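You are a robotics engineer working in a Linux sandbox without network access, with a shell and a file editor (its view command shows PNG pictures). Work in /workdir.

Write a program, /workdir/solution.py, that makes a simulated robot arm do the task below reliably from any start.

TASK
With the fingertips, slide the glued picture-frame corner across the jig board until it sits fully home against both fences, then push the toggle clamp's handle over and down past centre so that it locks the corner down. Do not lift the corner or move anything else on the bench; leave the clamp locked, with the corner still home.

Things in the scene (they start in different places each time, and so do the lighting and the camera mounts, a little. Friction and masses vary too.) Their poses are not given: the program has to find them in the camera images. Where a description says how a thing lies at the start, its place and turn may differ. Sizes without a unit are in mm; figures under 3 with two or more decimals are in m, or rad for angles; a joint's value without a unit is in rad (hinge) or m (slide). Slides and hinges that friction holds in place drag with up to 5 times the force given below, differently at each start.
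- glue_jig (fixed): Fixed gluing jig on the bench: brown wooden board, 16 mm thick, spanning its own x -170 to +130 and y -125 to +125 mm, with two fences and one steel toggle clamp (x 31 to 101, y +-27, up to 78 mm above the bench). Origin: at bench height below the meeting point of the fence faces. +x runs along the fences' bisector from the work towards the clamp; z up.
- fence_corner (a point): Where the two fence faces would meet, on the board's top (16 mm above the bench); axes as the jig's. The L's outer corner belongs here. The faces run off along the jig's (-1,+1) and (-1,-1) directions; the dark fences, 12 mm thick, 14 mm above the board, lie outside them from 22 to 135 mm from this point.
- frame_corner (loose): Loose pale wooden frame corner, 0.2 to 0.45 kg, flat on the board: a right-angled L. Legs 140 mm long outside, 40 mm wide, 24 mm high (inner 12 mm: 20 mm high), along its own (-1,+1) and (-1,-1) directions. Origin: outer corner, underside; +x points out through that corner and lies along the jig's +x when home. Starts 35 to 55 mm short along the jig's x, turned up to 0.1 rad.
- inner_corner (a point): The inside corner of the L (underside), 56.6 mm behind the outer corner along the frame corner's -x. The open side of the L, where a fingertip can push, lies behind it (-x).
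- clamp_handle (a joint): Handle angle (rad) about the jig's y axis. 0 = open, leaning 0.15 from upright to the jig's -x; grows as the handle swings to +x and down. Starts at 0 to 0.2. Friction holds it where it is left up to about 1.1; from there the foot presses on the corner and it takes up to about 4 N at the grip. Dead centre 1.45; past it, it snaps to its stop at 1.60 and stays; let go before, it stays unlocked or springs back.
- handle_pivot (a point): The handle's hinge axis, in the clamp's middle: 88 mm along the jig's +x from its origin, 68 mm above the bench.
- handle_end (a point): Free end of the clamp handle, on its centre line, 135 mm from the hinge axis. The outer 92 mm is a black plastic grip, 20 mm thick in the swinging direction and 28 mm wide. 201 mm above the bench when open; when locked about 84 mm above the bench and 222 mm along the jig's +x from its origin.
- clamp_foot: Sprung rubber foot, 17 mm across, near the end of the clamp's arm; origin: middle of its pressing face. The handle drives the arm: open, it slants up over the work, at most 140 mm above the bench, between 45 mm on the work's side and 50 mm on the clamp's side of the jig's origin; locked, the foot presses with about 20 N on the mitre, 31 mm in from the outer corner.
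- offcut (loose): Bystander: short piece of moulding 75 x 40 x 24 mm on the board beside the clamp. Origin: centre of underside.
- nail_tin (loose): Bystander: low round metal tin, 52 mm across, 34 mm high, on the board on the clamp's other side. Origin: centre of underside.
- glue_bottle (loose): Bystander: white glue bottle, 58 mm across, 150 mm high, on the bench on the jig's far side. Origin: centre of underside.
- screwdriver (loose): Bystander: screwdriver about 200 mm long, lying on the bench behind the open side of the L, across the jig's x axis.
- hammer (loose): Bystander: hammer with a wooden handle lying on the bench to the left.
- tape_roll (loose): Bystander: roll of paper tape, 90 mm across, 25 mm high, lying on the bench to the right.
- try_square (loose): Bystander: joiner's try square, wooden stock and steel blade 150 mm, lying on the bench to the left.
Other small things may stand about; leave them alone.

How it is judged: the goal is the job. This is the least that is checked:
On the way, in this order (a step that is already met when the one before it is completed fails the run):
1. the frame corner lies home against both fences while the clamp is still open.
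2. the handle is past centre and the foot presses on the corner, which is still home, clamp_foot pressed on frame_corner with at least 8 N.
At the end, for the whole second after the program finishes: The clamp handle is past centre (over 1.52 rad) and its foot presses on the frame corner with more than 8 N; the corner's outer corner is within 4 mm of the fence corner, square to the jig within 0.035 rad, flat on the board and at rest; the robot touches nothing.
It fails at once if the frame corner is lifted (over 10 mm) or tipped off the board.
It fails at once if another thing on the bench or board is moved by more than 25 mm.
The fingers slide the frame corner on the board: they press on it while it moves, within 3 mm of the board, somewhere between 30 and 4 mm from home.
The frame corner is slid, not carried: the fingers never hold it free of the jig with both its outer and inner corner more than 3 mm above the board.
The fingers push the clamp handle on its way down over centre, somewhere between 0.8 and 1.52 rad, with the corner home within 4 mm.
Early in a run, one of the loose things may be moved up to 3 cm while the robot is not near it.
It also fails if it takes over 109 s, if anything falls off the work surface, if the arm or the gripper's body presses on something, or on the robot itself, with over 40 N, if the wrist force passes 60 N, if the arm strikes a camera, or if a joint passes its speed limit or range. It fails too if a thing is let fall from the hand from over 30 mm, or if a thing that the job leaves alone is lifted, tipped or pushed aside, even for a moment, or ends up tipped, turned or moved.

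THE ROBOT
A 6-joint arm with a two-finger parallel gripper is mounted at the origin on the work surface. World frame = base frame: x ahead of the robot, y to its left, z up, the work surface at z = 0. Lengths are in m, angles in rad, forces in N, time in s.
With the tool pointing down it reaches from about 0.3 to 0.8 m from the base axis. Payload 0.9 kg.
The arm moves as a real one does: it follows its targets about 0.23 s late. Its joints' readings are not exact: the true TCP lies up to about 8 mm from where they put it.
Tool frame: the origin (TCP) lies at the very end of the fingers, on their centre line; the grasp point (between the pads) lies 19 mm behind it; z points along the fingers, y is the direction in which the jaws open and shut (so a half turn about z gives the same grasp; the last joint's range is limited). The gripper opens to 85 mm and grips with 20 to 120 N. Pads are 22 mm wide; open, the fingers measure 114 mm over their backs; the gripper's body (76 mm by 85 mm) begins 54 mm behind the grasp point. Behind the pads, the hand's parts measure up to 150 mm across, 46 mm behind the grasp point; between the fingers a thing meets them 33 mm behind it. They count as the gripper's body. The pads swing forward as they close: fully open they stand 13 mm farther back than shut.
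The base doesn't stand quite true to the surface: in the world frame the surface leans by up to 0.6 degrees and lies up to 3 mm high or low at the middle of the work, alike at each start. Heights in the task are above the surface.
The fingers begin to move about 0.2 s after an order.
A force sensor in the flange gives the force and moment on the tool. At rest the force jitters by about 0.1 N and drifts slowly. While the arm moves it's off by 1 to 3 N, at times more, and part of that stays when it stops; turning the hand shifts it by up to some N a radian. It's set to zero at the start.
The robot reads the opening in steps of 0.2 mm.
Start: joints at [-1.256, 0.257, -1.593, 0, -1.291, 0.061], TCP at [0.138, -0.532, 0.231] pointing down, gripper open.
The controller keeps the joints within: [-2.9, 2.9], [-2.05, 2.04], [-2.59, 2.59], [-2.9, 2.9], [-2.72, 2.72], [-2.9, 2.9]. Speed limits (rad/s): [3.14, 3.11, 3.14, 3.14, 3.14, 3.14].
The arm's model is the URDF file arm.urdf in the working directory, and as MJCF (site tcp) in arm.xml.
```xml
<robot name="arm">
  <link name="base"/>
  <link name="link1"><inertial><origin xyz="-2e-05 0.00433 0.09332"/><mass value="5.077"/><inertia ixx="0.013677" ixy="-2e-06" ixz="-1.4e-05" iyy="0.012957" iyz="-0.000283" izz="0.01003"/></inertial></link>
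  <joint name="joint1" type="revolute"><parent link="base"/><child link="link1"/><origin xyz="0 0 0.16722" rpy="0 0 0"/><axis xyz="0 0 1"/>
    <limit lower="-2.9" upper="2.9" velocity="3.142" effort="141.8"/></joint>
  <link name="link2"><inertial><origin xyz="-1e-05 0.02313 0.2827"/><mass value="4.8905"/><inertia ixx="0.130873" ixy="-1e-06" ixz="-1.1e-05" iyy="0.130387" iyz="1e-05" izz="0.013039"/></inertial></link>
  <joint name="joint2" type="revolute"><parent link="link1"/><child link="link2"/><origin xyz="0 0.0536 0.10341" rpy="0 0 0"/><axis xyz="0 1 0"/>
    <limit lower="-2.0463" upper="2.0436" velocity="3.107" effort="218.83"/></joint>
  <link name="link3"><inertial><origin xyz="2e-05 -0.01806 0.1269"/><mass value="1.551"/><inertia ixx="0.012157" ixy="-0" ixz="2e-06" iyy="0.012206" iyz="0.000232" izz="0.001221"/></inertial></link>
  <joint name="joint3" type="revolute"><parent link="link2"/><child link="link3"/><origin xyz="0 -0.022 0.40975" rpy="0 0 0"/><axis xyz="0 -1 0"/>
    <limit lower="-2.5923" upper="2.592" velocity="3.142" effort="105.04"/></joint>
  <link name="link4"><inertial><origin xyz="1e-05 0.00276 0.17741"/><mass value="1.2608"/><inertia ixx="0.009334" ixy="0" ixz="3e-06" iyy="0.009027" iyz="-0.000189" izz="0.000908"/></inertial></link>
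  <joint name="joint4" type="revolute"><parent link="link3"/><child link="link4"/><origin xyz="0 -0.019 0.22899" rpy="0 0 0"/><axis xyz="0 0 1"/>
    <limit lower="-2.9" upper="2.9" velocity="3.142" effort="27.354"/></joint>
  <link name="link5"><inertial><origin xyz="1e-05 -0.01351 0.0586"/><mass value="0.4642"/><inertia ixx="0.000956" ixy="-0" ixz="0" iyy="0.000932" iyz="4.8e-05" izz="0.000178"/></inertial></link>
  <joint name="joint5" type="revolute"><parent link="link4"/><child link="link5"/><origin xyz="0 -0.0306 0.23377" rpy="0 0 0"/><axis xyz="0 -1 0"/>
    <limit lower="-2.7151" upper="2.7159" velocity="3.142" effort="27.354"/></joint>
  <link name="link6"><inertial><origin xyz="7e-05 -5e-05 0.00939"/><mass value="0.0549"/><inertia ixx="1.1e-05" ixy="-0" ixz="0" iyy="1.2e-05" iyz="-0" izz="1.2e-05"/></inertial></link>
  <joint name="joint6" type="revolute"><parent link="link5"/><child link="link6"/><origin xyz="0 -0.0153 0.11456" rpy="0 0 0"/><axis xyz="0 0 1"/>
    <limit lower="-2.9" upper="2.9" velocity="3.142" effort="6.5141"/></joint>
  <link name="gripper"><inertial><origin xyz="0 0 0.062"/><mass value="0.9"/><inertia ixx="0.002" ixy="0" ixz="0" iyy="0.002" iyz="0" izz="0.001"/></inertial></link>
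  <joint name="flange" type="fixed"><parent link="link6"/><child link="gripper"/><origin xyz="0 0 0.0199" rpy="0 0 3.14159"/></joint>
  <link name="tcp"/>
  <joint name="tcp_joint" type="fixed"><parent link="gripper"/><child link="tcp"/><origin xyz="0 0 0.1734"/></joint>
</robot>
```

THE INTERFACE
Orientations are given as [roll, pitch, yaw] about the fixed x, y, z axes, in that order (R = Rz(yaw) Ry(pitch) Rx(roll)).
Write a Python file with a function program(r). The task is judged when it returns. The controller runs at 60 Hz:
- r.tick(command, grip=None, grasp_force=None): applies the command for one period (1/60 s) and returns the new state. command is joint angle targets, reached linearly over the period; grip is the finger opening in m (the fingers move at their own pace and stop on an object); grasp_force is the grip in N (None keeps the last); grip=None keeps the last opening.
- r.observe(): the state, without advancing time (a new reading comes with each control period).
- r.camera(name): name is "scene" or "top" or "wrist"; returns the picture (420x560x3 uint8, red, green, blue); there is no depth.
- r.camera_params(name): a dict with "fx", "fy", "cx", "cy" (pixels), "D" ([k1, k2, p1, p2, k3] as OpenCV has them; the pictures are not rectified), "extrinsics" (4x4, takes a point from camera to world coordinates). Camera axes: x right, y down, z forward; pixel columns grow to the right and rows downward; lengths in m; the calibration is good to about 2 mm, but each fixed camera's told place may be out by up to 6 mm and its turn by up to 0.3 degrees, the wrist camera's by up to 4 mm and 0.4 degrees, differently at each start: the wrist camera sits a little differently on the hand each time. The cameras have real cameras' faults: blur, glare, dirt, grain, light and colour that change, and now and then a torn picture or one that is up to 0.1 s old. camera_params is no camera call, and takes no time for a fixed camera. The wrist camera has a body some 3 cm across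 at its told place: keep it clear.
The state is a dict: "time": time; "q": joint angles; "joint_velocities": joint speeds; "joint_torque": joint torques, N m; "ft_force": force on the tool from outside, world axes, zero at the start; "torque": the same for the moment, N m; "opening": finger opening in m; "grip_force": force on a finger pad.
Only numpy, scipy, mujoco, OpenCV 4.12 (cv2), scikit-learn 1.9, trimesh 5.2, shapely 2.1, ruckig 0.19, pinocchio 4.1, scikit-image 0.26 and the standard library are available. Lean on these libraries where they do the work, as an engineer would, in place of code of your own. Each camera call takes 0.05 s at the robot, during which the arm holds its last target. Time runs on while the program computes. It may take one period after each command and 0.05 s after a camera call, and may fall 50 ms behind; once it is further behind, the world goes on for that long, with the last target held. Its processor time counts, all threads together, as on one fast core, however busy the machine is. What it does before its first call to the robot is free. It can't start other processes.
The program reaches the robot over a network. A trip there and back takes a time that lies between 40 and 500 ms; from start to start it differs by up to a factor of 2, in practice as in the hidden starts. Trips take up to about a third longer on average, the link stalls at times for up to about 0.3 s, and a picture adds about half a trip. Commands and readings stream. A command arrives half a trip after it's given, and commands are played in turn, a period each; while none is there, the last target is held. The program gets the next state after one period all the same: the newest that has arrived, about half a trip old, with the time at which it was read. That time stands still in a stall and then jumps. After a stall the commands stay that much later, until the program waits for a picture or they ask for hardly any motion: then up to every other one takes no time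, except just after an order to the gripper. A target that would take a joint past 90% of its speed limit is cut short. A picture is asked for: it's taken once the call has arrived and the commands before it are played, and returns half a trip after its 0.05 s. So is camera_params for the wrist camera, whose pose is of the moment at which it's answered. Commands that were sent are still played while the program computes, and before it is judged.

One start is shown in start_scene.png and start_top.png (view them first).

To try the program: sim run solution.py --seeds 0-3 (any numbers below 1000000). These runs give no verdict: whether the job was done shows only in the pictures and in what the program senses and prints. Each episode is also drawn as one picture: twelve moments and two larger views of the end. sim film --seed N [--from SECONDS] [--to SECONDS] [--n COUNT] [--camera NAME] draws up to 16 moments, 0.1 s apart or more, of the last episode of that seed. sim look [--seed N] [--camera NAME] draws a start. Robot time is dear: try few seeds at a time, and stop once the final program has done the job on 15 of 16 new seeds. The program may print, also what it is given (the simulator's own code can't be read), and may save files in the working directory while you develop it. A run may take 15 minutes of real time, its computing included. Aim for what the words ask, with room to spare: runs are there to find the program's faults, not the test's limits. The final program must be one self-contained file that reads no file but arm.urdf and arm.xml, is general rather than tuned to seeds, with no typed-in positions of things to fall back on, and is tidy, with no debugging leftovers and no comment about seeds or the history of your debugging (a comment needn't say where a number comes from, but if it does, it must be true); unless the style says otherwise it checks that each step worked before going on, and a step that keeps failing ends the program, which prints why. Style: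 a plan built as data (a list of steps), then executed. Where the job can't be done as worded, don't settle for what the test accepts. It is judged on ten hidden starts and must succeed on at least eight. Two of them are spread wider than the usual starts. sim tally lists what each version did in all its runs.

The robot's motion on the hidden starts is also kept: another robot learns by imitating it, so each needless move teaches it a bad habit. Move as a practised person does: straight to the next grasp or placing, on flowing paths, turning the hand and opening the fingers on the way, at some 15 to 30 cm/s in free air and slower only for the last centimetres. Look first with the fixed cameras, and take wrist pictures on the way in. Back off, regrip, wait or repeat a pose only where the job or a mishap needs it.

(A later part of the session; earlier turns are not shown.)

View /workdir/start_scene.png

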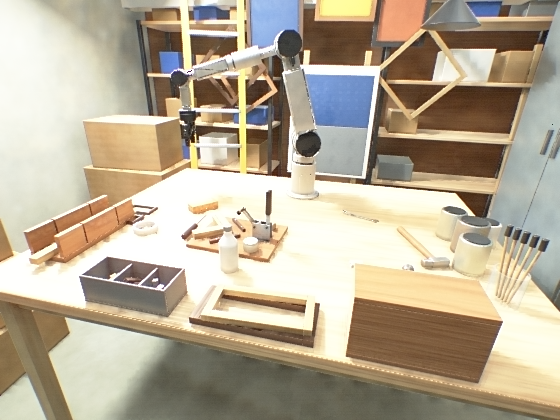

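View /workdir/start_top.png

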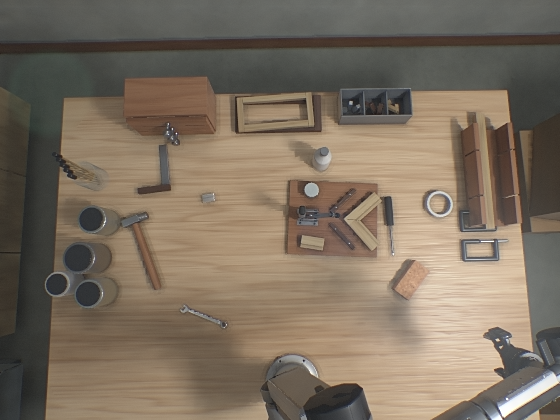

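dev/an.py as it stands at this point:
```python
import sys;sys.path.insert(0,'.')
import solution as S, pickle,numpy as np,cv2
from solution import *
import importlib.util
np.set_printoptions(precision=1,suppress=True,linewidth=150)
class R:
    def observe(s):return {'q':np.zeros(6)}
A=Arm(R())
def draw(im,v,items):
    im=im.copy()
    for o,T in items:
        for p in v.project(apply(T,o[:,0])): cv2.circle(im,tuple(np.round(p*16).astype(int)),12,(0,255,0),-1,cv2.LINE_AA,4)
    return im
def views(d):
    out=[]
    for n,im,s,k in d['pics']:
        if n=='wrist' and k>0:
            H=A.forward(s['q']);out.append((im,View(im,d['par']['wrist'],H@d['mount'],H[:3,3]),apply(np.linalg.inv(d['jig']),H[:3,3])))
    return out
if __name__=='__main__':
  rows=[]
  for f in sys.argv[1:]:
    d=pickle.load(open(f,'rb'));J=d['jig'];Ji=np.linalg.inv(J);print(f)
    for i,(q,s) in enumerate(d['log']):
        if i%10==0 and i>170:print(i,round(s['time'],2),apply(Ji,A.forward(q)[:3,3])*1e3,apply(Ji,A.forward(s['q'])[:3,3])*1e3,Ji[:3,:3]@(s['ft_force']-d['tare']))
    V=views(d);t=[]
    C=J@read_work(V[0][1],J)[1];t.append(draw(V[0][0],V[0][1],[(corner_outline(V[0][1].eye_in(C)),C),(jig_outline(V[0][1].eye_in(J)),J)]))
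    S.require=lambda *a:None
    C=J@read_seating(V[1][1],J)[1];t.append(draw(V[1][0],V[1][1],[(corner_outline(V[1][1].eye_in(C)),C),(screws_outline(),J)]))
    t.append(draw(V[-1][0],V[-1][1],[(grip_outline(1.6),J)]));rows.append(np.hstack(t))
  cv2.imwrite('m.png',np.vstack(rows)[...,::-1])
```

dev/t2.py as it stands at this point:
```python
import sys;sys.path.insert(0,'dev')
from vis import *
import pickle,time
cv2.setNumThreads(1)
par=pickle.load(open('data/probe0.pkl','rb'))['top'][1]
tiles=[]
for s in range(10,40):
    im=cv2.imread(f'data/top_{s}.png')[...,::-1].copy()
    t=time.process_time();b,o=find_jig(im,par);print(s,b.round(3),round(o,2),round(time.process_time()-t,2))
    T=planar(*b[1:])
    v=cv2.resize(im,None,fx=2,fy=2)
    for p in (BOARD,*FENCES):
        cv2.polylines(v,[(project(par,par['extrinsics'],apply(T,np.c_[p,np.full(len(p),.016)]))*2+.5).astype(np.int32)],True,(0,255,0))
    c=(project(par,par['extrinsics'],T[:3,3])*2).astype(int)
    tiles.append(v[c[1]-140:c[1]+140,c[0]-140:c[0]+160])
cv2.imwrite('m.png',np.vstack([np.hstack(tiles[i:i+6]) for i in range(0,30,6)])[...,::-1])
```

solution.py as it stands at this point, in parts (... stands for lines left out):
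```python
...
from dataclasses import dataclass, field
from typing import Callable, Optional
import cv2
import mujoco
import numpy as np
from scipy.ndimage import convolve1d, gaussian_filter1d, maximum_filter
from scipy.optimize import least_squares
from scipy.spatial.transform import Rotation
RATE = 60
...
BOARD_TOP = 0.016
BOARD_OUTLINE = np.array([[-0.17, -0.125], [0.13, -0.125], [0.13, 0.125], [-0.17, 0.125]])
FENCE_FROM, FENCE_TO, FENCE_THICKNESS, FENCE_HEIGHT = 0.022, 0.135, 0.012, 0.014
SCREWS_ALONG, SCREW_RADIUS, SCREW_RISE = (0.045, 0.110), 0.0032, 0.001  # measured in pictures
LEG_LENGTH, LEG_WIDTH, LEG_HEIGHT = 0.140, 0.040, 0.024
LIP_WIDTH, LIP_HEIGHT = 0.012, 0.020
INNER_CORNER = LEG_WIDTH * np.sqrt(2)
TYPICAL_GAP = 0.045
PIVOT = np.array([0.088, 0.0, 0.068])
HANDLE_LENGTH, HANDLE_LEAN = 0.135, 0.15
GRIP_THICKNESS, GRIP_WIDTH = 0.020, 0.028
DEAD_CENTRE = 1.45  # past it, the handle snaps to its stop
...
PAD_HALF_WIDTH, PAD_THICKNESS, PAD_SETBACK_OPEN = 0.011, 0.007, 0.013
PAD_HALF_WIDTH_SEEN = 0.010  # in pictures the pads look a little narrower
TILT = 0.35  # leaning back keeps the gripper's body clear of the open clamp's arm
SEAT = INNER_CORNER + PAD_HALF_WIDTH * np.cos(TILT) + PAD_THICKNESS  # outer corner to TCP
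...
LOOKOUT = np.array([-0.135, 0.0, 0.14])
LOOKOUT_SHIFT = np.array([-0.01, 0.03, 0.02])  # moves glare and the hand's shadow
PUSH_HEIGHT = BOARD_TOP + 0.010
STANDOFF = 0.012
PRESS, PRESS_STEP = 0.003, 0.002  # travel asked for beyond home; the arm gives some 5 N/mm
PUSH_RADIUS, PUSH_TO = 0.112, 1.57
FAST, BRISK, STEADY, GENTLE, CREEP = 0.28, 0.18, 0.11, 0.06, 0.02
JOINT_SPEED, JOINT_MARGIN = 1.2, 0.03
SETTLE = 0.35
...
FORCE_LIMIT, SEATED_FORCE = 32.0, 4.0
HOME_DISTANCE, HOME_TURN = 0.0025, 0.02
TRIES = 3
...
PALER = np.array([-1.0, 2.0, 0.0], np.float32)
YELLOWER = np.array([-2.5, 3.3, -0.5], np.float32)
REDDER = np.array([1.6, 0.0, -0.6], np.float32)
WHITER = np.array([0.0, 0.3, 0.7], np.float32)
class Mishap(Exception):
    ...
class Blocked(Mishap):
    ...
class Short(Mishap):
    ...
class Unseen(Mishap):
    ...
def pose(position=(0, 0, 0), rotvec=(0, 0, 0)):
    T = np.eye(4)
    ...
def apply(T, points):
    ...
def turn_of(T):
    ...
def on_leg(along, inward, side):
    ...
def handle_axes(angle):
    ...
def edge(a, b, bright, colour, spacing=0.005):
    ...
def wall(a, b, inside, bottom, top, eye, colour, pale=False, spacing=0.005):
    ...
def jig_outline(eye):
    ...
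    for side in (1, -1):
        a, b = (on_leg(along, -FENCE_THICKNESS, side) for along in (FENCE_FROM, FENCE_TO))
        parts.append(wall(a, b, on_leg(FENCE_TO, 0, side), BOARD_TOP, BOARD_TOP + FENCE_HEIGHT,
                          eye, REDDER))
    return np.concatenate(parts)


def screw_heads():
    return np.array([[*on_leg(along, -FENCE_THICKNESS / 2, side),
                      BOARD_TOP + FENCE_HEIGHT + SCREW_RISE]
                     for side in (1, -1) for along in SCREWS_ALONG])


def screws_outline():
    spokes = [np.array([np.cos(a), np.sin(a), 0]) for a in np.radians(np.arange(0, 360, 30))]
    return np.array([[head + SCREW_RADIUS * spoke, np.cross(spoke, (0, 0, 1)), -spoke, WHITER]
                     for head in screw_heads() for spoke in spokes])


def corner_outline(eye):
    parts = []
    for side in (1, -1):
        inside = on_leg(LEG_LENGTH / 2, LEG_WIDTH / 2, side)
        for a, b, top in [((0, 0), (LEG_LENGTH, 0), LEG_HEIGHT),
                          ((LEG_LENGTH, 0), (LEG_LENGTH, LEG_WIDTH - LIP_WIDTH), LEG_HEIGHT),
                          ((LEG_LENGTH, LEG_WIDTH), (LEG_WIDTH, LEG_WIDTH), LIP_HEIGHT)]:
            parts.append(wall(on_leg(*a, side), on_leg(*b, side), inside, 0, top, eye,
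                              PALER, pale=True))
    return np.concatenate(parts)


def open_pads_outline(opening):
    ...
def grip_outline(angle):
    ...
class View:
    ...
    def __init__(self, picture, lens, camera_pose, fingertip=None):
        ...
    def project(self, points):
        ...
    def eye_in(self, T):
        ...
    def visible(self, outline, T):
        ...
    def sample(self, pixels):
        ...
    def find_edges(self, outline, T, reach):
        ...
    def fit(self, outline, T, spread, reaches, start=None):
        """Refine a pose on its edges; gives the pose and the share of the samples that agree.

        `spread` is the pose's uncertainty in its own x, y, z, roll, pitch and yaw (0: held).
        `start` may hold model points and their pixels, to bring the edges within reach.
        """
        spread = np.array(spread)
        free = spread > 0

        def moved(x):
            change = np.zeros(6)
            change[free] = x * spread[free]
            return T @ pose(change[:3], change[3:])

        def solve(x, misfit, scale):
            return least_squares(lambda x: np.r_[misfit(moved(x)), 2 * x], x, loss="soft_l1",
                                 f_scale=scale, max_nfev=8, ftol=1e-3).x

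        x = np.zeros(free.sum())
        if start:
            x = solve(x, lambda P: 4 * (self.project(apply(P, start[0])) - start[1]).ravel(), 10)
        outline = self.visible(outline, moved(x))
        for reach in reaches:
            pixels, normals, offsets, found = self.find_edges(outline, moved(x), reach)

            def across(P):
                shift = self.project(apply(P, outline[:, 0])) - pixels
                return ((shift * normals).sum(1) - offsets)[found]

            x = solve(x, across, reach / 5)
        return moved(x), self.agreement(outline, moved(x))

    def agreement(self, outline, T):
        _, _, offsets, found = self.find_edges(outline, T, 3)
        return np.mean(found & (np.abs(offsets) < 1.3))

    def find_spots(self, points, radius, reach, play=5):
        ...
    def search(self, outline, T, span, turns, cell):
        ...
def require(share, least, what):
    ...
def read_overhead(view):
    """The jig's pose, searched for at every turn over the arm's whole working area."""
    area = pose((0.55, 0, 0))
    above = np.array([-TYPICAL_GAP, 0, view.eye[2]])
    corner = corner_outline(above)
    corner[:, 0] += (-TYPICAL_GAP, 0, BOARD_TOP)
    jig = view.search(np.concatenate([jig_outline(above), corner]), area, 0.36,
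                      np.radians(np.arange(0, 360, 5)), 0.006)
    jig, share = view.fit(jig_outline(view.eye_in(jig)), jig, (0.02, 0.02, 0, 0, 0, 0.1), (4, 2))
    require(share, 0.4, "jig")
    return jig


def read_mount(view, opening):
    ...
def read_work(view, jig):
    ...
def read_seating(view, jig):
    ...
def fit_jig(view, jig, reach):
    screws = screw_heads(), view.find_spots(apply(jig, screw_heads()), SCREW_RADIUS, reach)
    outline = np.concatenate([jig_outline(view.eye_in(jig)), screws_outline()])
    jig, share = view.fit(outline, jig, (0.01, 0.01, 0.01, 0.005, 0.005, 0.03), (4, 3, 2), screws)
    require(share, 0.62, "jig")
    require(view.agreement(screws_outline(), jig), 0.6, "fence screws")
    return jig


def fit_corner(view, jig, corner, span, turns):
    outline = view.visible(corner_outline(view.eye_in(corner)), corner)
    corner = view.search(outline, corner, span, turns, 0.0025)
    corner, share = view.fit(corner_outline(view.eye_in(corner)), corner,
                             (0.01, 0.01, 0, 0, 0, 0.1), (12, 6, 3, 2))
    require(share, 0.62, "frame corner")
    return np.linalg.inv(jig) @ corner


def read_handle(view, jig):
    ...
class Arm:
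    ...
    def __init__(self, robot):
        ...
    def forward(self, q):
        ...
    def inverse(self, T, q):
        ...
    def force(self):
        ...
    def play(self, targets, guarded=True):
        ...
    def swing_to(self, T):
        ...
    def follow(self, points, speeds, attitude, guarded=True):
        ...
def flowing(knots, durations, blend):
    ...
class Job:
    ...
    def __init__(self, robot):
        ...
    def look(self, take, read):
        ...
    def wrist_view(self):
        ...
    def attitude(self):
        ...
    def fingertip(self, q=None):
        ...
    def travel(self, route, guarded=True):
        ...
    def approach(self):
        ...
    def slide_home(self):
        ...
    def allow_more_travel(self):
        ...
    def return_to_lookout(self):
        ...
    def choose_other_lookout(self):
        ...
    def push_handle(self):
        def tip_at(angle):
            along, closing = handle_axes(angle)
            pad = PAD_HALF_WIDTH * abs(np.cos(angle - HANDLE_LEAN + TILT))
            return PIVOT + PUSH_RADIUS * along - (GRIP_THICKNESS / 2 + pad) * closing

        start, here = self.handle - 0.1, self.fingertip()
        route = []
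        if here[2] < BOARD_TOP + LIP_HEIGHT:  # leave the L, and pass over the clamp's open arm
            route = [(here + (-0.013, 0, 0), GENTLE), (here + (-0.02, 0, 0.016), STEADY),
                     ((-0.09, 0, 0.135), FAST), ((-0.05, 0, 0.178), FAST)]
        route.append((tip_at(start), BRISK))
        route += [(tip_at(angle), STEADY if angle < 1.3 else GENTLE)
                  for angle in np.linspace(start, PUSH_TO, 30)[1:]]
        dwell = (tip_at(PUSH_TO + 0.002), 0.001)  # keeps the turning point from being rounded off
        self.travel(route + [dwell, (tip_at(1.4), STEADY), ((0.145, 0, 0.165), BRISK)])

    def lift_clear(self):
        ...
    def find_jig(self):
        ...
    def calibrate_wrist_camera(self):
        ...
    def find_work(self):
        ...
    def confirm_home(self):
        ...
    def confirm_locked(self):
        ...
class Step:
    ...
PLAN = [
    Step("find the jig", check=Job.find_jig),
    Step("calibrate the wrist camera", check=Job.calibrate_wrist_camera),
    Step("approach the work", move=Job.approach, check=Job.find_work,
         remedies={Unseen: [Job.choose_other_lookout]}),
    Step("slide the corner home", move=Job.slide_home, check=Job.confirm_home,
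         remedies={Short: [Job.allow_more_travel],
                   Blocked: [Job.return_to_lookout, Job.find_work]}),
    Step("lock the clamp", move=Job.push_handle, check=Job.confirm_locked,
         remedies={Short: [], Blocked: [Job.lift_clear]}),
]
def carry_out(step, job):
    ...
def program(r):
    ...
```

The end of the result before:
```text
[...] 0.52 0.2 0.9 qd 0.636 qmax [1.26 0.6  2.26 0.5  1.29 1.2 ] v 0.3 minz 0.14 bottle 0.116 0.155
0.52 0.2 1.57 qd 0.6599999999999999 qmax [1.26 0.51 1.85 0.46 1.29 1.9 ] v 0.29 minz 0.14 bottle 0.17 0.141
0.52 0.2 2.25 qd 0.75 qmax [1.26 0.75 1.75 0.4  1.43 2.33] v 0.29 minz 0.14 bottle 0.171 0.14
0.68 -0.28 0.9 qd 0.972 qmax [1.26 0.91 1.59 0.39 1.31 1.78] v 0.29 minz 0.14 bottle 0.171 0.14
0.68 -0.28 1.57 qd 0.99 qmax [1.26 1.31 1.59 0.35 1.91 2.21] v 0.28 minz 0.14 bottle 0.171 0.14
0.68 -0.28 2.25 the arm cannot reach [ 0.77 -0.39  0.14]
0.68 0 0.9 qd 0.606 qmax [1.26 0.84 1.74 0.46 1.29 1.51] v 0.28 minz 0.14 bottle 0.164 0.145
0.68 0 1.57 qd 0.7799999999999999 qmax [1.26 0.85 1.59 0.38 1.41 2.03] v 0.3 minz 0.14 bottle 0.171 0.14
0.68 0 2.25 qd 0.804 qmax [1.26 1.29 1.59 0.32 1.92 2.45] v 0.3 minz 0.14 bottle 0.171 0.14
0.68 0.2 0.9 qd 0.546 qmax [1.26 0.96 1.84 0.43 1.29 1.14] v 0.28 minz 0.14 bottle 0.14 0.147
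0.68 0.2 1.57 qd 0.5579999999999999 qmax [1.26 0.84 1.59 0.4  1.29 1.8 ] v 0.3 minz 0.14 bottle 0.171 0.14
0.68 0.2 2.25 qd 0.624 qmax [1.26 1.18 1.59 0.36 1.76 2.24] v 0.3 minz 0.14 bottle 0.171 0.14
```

```bash
cd /workdir; python - <<'E'
s=open('solution.py').read()
s=s.replace('''    require(view.agreement(screws_outline(), jig), 0.6, "fence screws")\n''','')
s=s.replace("""        return moved(x), self.agreement(outline, moved(x))

    def agreement(self, outline, T):
        _, _, offsets, found = self.find_edges(outline, T, 3)
        return np.mean(found & (np.abs(offsets) < 1.3))
""","""        _, _, offsets, found = self.find_edges(outline, moved(x), 3)
        return moved(x), np.mean(found & (np.abs(offsets) < 1.3))
""")
open('solution.py','w').write(s)
E
cat > dev/t13.py <<'E'
exec(open('dev/t12.py').read().split('o=[]')[0])
import solution;solution.JOINT_MARGIN=-.3
for a in (1.8,2.0,2.2):
  for y in (-.28,-.22,-.1):
    row=[]
    for x in (.38,.42,.5,.6,.68):
        r=R();j=Job(r);j.jig=pose((x,y,0),(0,0,a));j.corner=pose((-.06,.02,.016),(0,0,.1));j.arm.tare=0
        try:j.approach();j.slide_home();j.push_handle();L=np.abs(np.array(r.L)[:,5]);row.append(f'{L.max():.2f}/{L[-1]:.2f}')
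        except Mishap:row.append('x')
    print(a,y,row)
E
python dev/t13.py
```

```text
1.8 -0.28 ['2.71/2.40', '2.66/2.36', '2.58/2.29', '2.46/2.21', 'x']
1.8 -0.22 ['2.67/2.29', '2.62/2.26', '2.54/2.20', '2.43/2.14', 'x']
1.8 -0.1 ['2.56/2.02', '2.52/2.02', '2.44/2.00', '2.34/1.97', '2.26/1.93']
2.0 -0.28 ['2.82/2.59', '2.78/2.55', '2.70/2.48', 'x', 'x']
2.0 -0.22 ['2.77/2.48', '2.73/2.44', '2.66/2.39', '2.55/2.33', 'x']
2.0 -0.1 ['2.66/2.21', '2.62/2.20', '2.55/2.18', '2.46/2.15', '2.38/2.12']
2.2 -0.28 ['2.94/2.78', '2.90/2.74', '2.83/2.67', 'x', 'x']
2.2 -0.22 ['2.88/2.67', '2.85/2.63', '2.78/2.58', '2.69/2.52', 'x']
2.2 -0.1 ['2.76/2.39', '2.73/2.39', '2.67/2.37', '2.59/2.34', 'x']
```

```bash
cd /workdir; cat solution.py dev/wrap.py > dev/rec3.py; cat >> dev/rec3.py <<'E'
def _after(j):
    j.travel([((-.13,0,.15),FAST)],False)
    J,C=read_work(j.wrist_view(),j.jig);print('AFTER',(C[:2,3]*1e3).round(1),round(turn_of(C),4))
PLAN.append(Step("after",check=_after))
E
sim run dev/rec3.py --seeds 5-8
```

```text
seed 5: ran (18.99 s, 0.46 s of it while the program computed)
  peaks (forces smoothed over 0.04 s; joint_speed as a share of its limit): {'wrist_N': 11.44, 'joint_speed': 0.32}
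  printed:
    [jig 0.94] [fingers 0.98] [jig 0.99] [frame corner 0.88] [jig 0.90] [frame corner 0.93] The frame corner is 0.1 mm and 0.001 rad from home, pressed with 11 N.
    [handle 1.00] The clamp is locked, its handle at about 1.60 rad.
    [jig 0.91] [frame corner 0.59] Stopped: could not after: frame corner not recognised (59% of the outline matched).
    run_561_134
seed 6: ran (19.2 s, 0.42 s of it while the program computed)
  peaks (forces smoothed over 0.04 s; joint_speed as a share of its limit): {'wrist_N': 12.1, 'joint_speed': 0.34}
  printed:
    [jig 0.96] [fingers 1.00] [jig 0.87] [frame corner 0.81] [jig 0.68] [frame corner 0.93] The frame corner is 0.5 mm and 0.002 rad from home, pressed with 12 N.
    [handle 1.00] The clamp is locked, its handle at about 1.60 rad.
    [jig 0.86] [frame corner 0.68] AFTER [-1.1  1.4] 0.0109
    run_472_146
seed 7: ran (18.44 s, 0.41 s of it while the program computed)
  peaks (forces smoothed over 0.04 s; joint_speed as a share of its limit): {'wrist_N': 10.3, 'joint_speed': 0.23}
  printed:
    [jig 0.68] [fingers 0.93] [jig 0.84] [frame corner 0.94] [jig 0.80] [frame corner 0.93] The frame corner is 0.4 mm and 0.001 rad from home, pressed with 10 N.
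    [handle 1.00] The clamp is locked, its handle at about 1.60 rad.
    [jig 0.78] [frame corner 0.59] Stopped: could not after: frame corner not recognised (59% of the outline matched).
    run_575_133
seed 8: ran (20.91 s, 0.42 s of it while the program computed)
  peaks (forces smoothed over 0.04 s; joint_speed as a share of its limit): {'wrist_N': 11.04, 'joint_speed': 0.22}
  printed:
    [jig 0.87] [fingers 0.97] [jig 0.80] [frame corner 0.81] [jig 0.80] [frame corner 0.95] The frame corner is 0.5 mm and 0.002 rad from home, pressed with 11 N.
    [handle 1.00] The clamp is locked, its handle at about 1.60 rad.
    [jig 0.77] [frame corner 0.79] AFTER [-0.4  0.2] 0.0011
    run_569_183
seed 5 drawn, picture: /workdir/pics/film_14_5.png
seed 6 drawn, picture: /workdir/pics/film_14_6.png
seed 7 drawn, picture: /workdir/pics/film_14_7.png
seed 8 drawn, picture: /workdir/pics/film_14_8.png
4 run
```

```bash
cd /workdir; cat > dev/t14.py <<'E'
import sys;sys.path.insert(0,'dev')
from an import *
S.require=lambda sh,l,w:print(f'[{w} {sh:.2f}]',end='')
T=[]
for n in ('561_134','472_146','575_133','569_183'):
    d=pickle.load(open(f'data/run_{n}.pkl','rb'));im,v,_=views(d)[-1];J,C=read_work(v,d['jig']);print(C[:2,3]*1e3,round(turn_of(C),3));C=J@C
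    a=cv2.resize(im[70:270,120:420],None,fx=3,fy=3,interpolation=cv2.INTER_CUBIC)
    o=corner_outline(v.eye_in(C));_,_,off,fd=v.find_edges(o,C,3)
    for q,g in zip(v.project(apply(C,o[:,0])),fd&(abs(off)<1.3)):cv2.circle(a,tuple(((q-[120,70]+.5)*3).astype(int)),2,(0,255,0) if g else (0,0,255),-1)
    T.append(a)
cv2.imwrite('m.png',np.vstack([np.hstack(T[:2]),np.hstack(T[2:])])[...,::-1])
E
python dev/t14.py
```

View /workdir/m.png

```text
[jig 0.91][frame corner 0.59][0.1 0. ] -0.001
[jig 0.86][frame corner 0.68][-1.1  1.4] 0.011
[jig 0.78][frame corner 0.59][-0.1  0. ] 0.002
[jig 0.77][frame corner 0.79][-0.4  0.2] 0.001
```

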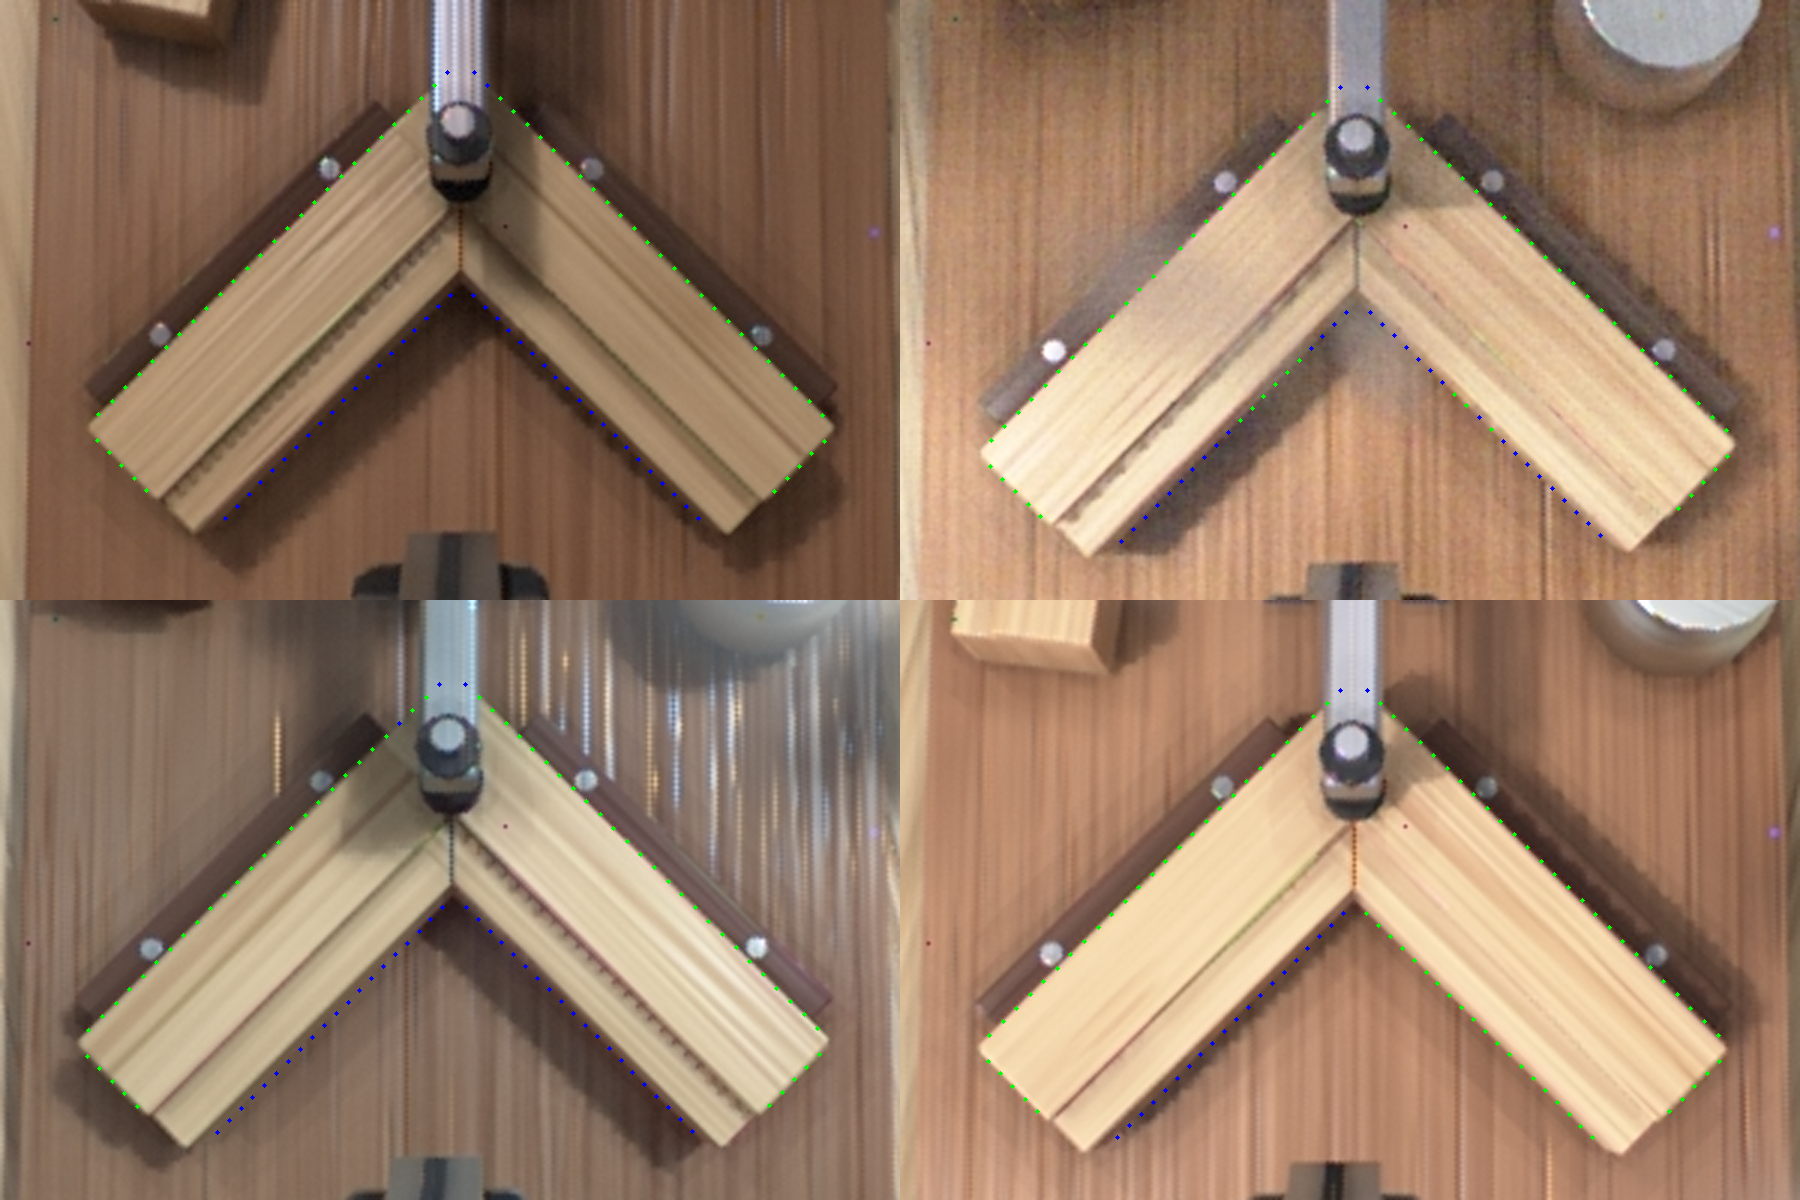

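```bash
cd /workdir; python - <<'E'
s=open('solution.py').read()
def rep(a,b):
    global s
    assert s.count(a)==1,a
    s=s.replace(a,b)
a=s.index("def wall");b=s.index("def screw_heads")
s=s[:a]+'''def outward(a, b, inside):
    """The horizontal unit normal of the side from a to b that points away from `inside`."""
    normal = np.array([b[1] - a[1], a[0] - b[0]]) / np.linalg.norm(b - a)
    return np.r_[normal * np.sign(normal @ (a - inside)), 0]


def dark_wall(a, b, inside, bottom, top, eye, colour, spacing=0.005):
    """The silhouette of an upright face: its bottom edge if the eye sees the face, else its top."""
    out = outward(a, b, inside)
    z = bottom if out[:2] @ (eye[:2] - a) > 0 else top
    return edge([*a, z], [*b, z], out, colour, spacing)


def jig_outline(eye):
    """The board's rim and the fences' backs; their faces lie in shadow or behind the L."""
    parts = [dark_wall(a, b, np.zeros(2), 0, BOARD_TOP, eye, YELLOWER, spacing=0.008)
             for a, b in zip(BOARD_OUTLINE, np.roll(BOARD_OUTLINE, -1, axis=0))]
    for side in (1, -1):
        a, b = (on_leg(along, -FENCE_THICKNESS, side) for along in (FENCE_FROM, FENCE_TO))
        parts.append(dark_wall(a, b, on_leg(FENCE_TO, 0, side), BOARD_TOP,
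                               BOARD_TOP + FENCE_HEIGHT, eye, REDDER))
    return np.concatenate(parts)


'''+s[b:]
rep("def corner_outline(eye):\n",'def corner_outline():\n    """The rim of the L\'s pale top; its shaded sides look as dark as the board."""\n')
rep("""            parts.append(wall(on_leg(*a, side), on_leg(*b, side), inside, 0, top, eye,
                              PALER, pale=True))
""","""            a, b = on_leg(*a, side), on_leg(*b, side)
            parts.append(edge([*a, top], [*b, top], -outward(a, b, inside), PALER))
""")
rep("corner_outline(above)","corner_outline()")
rep("""    outline = view.visible(corner_outline(view.eye_in(corner)), corner)
    corner = view.search(outline, corner, span, turns, 0.0025)
    corner, share = view.fit(corner_outline(view.eye_in(corner)), corner,
                             (0.01, 0.01, 0, 0, 0, 0.1), (12, 6, 3, 2))
""","""    outline = corner_outline()
    corner = view.search(view.visible(outline, corner), corner, span, turns, 0.0025)
    corner, share = view.fit(outline, corner, (0.01, 0.01, 0, 0, 0, 0.1), (12, 6, 3, 2))
""")
open('solution.py','w').write(s)
E
sed -i 's/corner_outline(v.eye_in(C))/corner_outline()/; s/corner_outline(V\[.\]\[1\].eye_in(C))/corner_outline()/g' dev/t14.py dev/an.py
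python dev/t14.py; cat > dev/t15.py <<'E'
import sys;sys.path.insert(0,'dev')
from an import *
import glob
sh=[];S.require=lambda s,l,w:sh.append(s)
np.set_printoptions(precision=2)
for f in sorted(glob.glob('data/run*')):
    d=pickle.load(open(f,'rb'));sh.clear();p=d['par']['top'];J0=read_overhead(View(d['pics'][0][1],p,p['extrinsics']))
    V=views(d);J1,C=read_work(V[0][1],J0);J2,C2=read_seating(V[1][1],J1)
    print(f,np.array(sh),(np.linalg.inv(J1)@J0)[:3,3]*1e3,C[:2,3]*1e3,round(turn_of(C),2),(np.linalg.inv(J1)@J2)[:3,3]*1e3)
sh.clear()
for s in range(10,40):
    J=read_overhead(View(cv2.imread(f'data/top_{s}.png')[...,::-1],p,p['extrinsics']));print(round(turn_of(J),2),end=' ')
print(np.sort(sh))
E
python dev/t15.py
```

```text
[jig 0.91][frame corner 0.97][0.3 0. ] -0.002
[jig 0.86][frame corner 0.98][-1.   1.3] 0.006
[jig 0.78][frame corner 0.97][0.1 0. ] 0.002
[jig 0.77][frame corner 0.98][-0.7  0.1] -0.006
data/run_472_146.pkl [0.96 0.87 1.   0.68 0.93] [-6.03  1.58  1.59] [-35.6    2.49] -0.04 [-0.24 -1.09  0.1 ]
data/run_500_114.pkl [0.92 0.98 1.   0.89 0.92] [-1.23 -3.9   1.09] [-38.72   6.75] 0.05 [-0.23 -1.27 -0.17]
data/run_534_121.pkl [0.99 0.86 1.   0.82 0.95] [-6.12  4.24  2.13] [-43.35  -1.62] -0.07 [-1.86 -2.1   1.56]
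data/run_535_165.pkl [0.77 0.77 1.   0.84 0.98] [-7.44  1.84 -0.77] [-53.05  -1.1 ] -0.07 [-0.64 -1.03 -1.41]
data/run_540_121.pkl [0.93 1.   1.   0.88 0.93] [-1.67 -5.17  0.55] [-43.27   3.74] -0.09 [-0.64 -0.35  0.48]
data/run_561_134.pkl [0.94 0.99 1.   0.9  0.93] [-4.68  3.08  0.3 ] [-48.62   5.06] 0.0 [-0.7  -0.09  0.17]
data/run_569_183.pkl [0.87 0.8  1.   0.8  0.95] [-6.65  0.56 -0.43] [-37.99  -1.3 ] -0.03 [-0.67  0.26 -0.47]
data/run_575_133.pkl [0.68 0.84 1.   0.8  0.93] [-9.    9.33  0.58] [-49.31   6.12] 0.07 [ 0.15 -0.28  0.09]
data/run_575_198.pkl [0.91 0.93 1.   0.88 1.  ] [6.13 3.3  0.17] [-48.65  -0.8 ] -0.02 [-0.7  -0.15  0.24]
1.21 1.13 1.25 1.35 1.85 1.12 1.43 1.41 1.15 1.15 1.58 1.19 1.72 1.18 1.53 1.51 1.72 1.37 1.12 1.36 1.65 1.5 1.42 1.31 1.68 1.97 1.45 1.75 1.64 1.38 [0.59 0.59 0.59 0.63 0.64 0.67 0.71 0.72 0.73 0.78 0.8  0.8  0.81 0.82 0.83 0.86 0.86 0.87 0.87 0.88 0.88 0.91 0.91 0.92 0.93 0.94 0.95 0.98 0.98
 0.99]
```

```bash
cd /workdir; python - <<'E'
import sys;sys.path.insert(0,'dev')
from an import *
for n in ('472_146','569_183'):
    d=pickle.load(open(f'data/run_{n}.pkl','rb'));Ji=np.linalg.inv(d['jig']);k=d['pics'][3][3];print(n)
    for i in range(k,k+75,2):
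        q,s=d['log'][i];print(round(s['time'],2),apply(Ji,A.forward(q)[:3,3])*1e3,apply(Ji,A.forward(s['q'])[:3,3])*1e3,Ji[:3,:3]@(s['ft_force']-d['tare']))
E
```

```text
472_146
9.36 [-70.6   0.9  26.1] [-72.9   0.1  26.1] [-12.1   1.2  -0.5]
9.38 [-70.6   0.9  26.1] [-72.9   0.1  26.1] [-11.8   1.   -0.2]
9.41 [-70.6   0.9  26.1] [-72.9   0.1  26.1] [-11.8   1.   -0.2]
9.44 [-70.7   0.9  26.1] [-72.9   0.1  26.1] [-11.8   1.1  -0.4]
9.49 [-71.    0.9  26.1] [-72.9   0.1  26.1] [-11.8   1.2  -0.5]
9.53 [-71.5   0.9  26.1] [-72.9   0.1  26.1] [-11.7   1.3  -0.4]
9.55 [-72.4   0.9  26.1] [-72.9   0.1  26.1] [-11.8   1.5  -0.4]
9.58 [-73.5   0.9  26.1] [-72.9   0.1  26.1] [-11.9   1.1  -0.2]
9.62 [-75.    0.9  26.1] [-72.9   0.1  26.1] [-11.8   1.1  -0.4]
9.63 [-76.7   0.9  26.2] [-72.9   0.1  26.1] [-11.7   1.2  -0.5]
9.64 [-78.6   0.9  26.5] [-72.9   0.1  26.1] [-11.9   1.4  -0.3]
9.68 [-80.4   0.9  27.2] [-72.9   0.1  26.1] [-11.9   1.3  -0.3]
9.71 [-82.3   0.9  28.3] [-72.9   0.1  26.1] [-11.7   1.4  -0.4]
9.79 [-84.    0.9  30.1] [-72.9   0.1  26.1] [-12.2   1.3  -0.3]
9.81 [-85.6   0.9  32.5] [-72.9   0.1  26.1] [-11.7   1.2  -0.1]
9.81 [-87.    0.9  35.9] [-72.9   0.1  26.1] [-11.7   1.2  -0.1]
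9.89 [-88.1   0.9  40.3] [-72.9   0.1  26.1] [-11.9   1.4  -0.4]
9.93 [-89.    0.9  45.8] [-72.9   0.1  26.1] [-11.9   1.2  -0.3]
9.96 [-89.7   0.8  52.4] [-72.9   0.1  26.1] [-11.8   1.5  -0.4]
9.99 [-90.1   0.7  59.9] [-72.9   0.1  26.1] [-11.8   1.2  -0.3]
10.0 [-90.3   0.7  68.2] [-72.9   0.1  26.1] [-11.9   1.2  -0.4]
10.03 [-90.3   0.6  77.1] [-72.9   0.1  26.1] [-11.8   0.9  -0.4]
10.07 [-90.3   0.5  86.3] [-72.9   0.1  26.1] [-12.    1.3  -0.3]
10.12 [-90.2   0.4  95.6] [-72.9   0.1  26.1] [-11.7   1.2  -0.2]
10.16 [-89.9   0.3 104.9] [-72.9   0.1  26.1] [-11.8   1.2  -0.4]
10.19 [-89.    0.2 113.9] [-72.9   0.1  26.1] [-12.    1.3  -0.1]
10.22 [-87.5   0.1 122.6] [-72.9   0.1  26.1] [-11.8   1.2  -0.2]
10.26 [-85.    0.1 131. ] [-73.    0.1  26.1] [-8.2  0.1 -0.6]
10.28 [-81.5   0.1 139. ] [-73.2   0.2  26.1] [-4.1 -0.3 -0.5]
10.32 [-77.    0.  146.5] [-73.6   0.4  26.2] [-0.8 -2.  -0.8]
10.36 [-71.7   0.  153.5] [-74.2   1.   26.3] [-0.  -1.6 -2.1]
10.39 [-65.8   0.  159.9] [-75.    1.6  26.7] [-0.1 -0.6 -2.1]
10.43 [-59.7   0.  165.4] [-75.9   2.2  27.3] [ 0.4  0.3 -1. ]
10.44 [-53.5   0.  169.8] [-76.4   2.4  27.6] [ 0.6 -0.  -1.3]
10.44 [-47.3   0.  173. ] [-76.4   2.4  27.6] [ 0.6 -0.  -1.3]
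10.46 [-41.2   0.  175. ] [-77.    2.5  28. ] [ 1.1 -0.  -1.1]
10.49 [-35.1   0.  176. ] [-78.6   2.7  29.3] [ 1.5  0.1 -1.5]
10.53 [-29.1   0.  176.2] [-80.4   2.8  31.2] [ 1.  -0.4 -1.7]
569_183
10.85 [-70.3  -0.4  26.3] [-72.7  -0.3  26.3] [-9.8  3.3  0.4]
10.88 [-70.3  -0.4  26.3] [-72.7  -0.3  26.3] [-9.8  3.3  0.4]
10.9 [-70.3  -0.4  26.3] [-72.7  -0.3  26.3] [-9.8  3.1  0.3]
10.9 [-70.4  -0.4  26.3] [-72.7  -0.3  26.3] [-9.8  3.1  0.3]
10.93 [-70.7  -0.4  26.3] [-72.7  -0.3  26.3] [-9.7  3.3  0.3]
10.96 [-71.2  -0.4  26.3] [-72.7  -0.3  26.3] [-9.9  3.   0.7]
10.99 [-72.1  -0.4  26.3] [-72.7  -0.3  26.3] [-10.    3.1   0.5]
11.02 [-73.2  -0.4  26.3] [-72.7  -0.3  26.3] [-9.6  3.1  0.5]
11.02 [-74.7  -0.4  26.4] [-72.7  -0.3  26.3] [-9.6  3.1  0.5]
11.02 [-76.4  -0.4  26.5] [-72.7  -0.3  26.3] [-9.6  3.1  0.5]
11.02 [-78.2  -0.4  26.8] [-72.7  -0.3  26.3] [-9.6  3.1  0.5]
11.02 [-80.1  -0.4  27.4] [-72.7  -0.3  26.3] [-9.6  3.1  0.5]
11.24 [-81.9  -0.4  28.6] [-72.7  -0.3  26.3] [-9.9  3.3  0.5]
11.28 [-83.7  -0.4  30.3] [-72.7  -0.3  26.3] [-9.8  3.2  0.5]
11.32 [-85.2  -0.4  32.8] [-72.7  -0.3  26.3] [-9.8  3.1  0.3]
11.36 [-86.6  -0.4  36.1] [-72.7  -0.3  26.3] [-10.1   3.3   0.1]
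11.39 [-87.8  -0.4  40.6] [-72.7  -0.3  26.3] [-9.9  3.1  0.4]
11.43 [-88.7  -0.4  46.1] [-72.7  -0.3  26.3] [-9.9  3.2  0.3]
11.46 [-89.4  -0.3  52.6] [-72.7  -0.3  26.3] [-9.9  3.2  0.5]
11.49 [-89.8  -0.3  60.2] [-72.7  -0.3  26.3] [-10.    2.9   0.5]
11.5 [-90.1  -0.3  68.5] [-72.7  -0.3  26.3] [-9.8  3.2  0.2]
11.53 [-90.1  -0.2  77.4] [-72.7  -0.3  26.3] [-9.7  3.   0.3]
11.56 [-90.1  -0.2  86.6] [-72.7  -0.3  26.3] [-9.8  3.2  0.3]
11.59 [-90.1  -0.2  95.9] [-72.7  -0.3  26.3] [-9.8  3.3  0.4]
11.66 [-89.7  -0.1 105.1] [-72.7  -0.3  26.3] [-9.8  3.3  0.4]
11.69 [-88.9  -0.1 114.1] [-72.7  -0.3  26.3] [-9.7  3.4  0.4]
11.7 [-87.4  -0.  122.8] [-72.7  -0.3  26.3] [-10.    3.2   0.6]
11.73 [-84.9  -0.  131.2] [-72.7  -0.3  26.3] [-9.8  3.   0.4]
11.77 [-81.4  -0.  139.2] [-72.7  -0.3  26.3] [-9.7  3.3  0.5]
11.8 [-76.9   0.  146.7] [-72.7  -0.3  26.3] [-9.7  3.2  0.3]
11.82 [-71.6   0.  153.7] [-72.7  -0.3  26.3] [-10.    3.3   0.4]
11.85 [-65.7   0.  160. ] [-72.7  -0.3  26.3] [-7.8  2.7  0.3]
11.88 [-59.5   0.  165.5] [-73.   -0.2  26.3] [-3.2  1.6  0.3]
11.93 [-53.3   0.  169.8] [-73.5   0.   26.4] [ 0.3 -1.  -0.8]
11.97 [-47.2   0.  173. ] [-74.1   0.3  26.9] [ 0.5 -0.2 -0.3]
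12.02 [-41.   0. 175.] [-75.7   0.5  28. ] [ 0.2 -0.1 -0.3]
12.05 [-35.   0. 176.] [-77.    0.5  29. ] [ 0.  -0.3 -1.4]
12.08 [-29.    0.  176.2] [-78.5   0.5  30.5] [ 0.9 -0.8 -1.7]
```

```bash
cd /workdir; python - <<'E'
s=open('solution.py').read()
a=s.index("        if here[2] < BOARD_TOP + LIP_HEIGHT:  # leave");b=s.index("        route.append((tip_at(start)")
s=s[:a]+'''        if here[2] < BOARD_TOP + LIP_HEIGHT:
            # Ease off slowly so as not to drag the L, then pass over the clamp's open arm.
            route = [(here + (-0.008, 0, 0), 0.7 * CREEP), (here + (-0.015, 0, 0), GENTLE),
                     (here + (-0.02, 0, 0.016), STEADY),
                     ((-0.09, 0, 0.135), FAST), ((-0.05, 0, 0.178), FAST)]
'''+s[b:]
open('solution.py','w').write(s)
E
tail -5 dev/rec3.py | tail -4 > dev/after.py; cat solution.py dev/wrap.py dev/after.py > dev/rec3.py; sim run dev/rec3.py --seeds 6,4,0 || sim run dev/rec3.py --seeds 6
```

```text
seed 6: ran (19.56 s, 0.34 s of it while the program computed)
  peaks (forces smoothed over 0.04 s; joint_speed as a share of its limit): {'wrist_N': 12.24, 'joint_speed': 0.34}
  printed:
    [jig 0.96] [fingers 1.00] [jig 0.87] [frame corner 1.00] [jig 0.68] [frame corner 0.93] The frame corner is 0.4 mm and 0.002 rad from home, pressed with 12 N.
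    [handle 1.00] The clamp is locked, its handle at about 1.60 rad.
    [jig 0.83] [frame corner 0.97] AFTER [-0.5  1. ] 0.004
    run_472_146
seed 4: ran (19.5 s, 0.13 s of it while the program computed)
  peaks (forces smoothed over 0.04 s; joint_speed as a share of its limit): {'wrist_N': 15.47, 'joint_speed': 0.36}
  printed:
    [jig 0.99] [fingers 0.98] [jig 0.85] [frame corner 1.00] [jig 0.82] [frame corner 0.95] The frame corner is 0.5 mm and 0.002 rad from home, pressed with 16 N.
    [handle 1.00] The clamp is locked, its handle at about 1.60 rad.
    [jig 0.85] [frame corner 0.95] AFTER [-0.5  0.2] -0.0048
    run_535_120
seed 0: ran (19.18 s, 0.46 s of it while the program computed)
  peaks (forces smoothed over 0.04 s; joint_speed as a share of its limit): {'wrist_N': 13.37, 'joint_speed': 0.34}
  printed:
    [jig 0.92] [fingers 1.00] [jig 0.98] [frame corner 1.00] [jig 0.89] [frame corner 0.90] The frame corner is 0.4 mm and 0.002 rad from home, pressed with 12 N.
    [handle 1.00] The clamp is locked, its handle at about 1.60 rad.
    [jig 0.93] [frame corner 0.95] AFTER [-1.5  2. ] 0.0044
    run_501_114
seed 0 drawn, picture: /workdir/pics/film_17_0.png
seed 4 drawn, picture: /workdir/pics/film_17_4.png
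seed 6 drawn, picture: /workdir/pics/film_17_6.png
3 run
```

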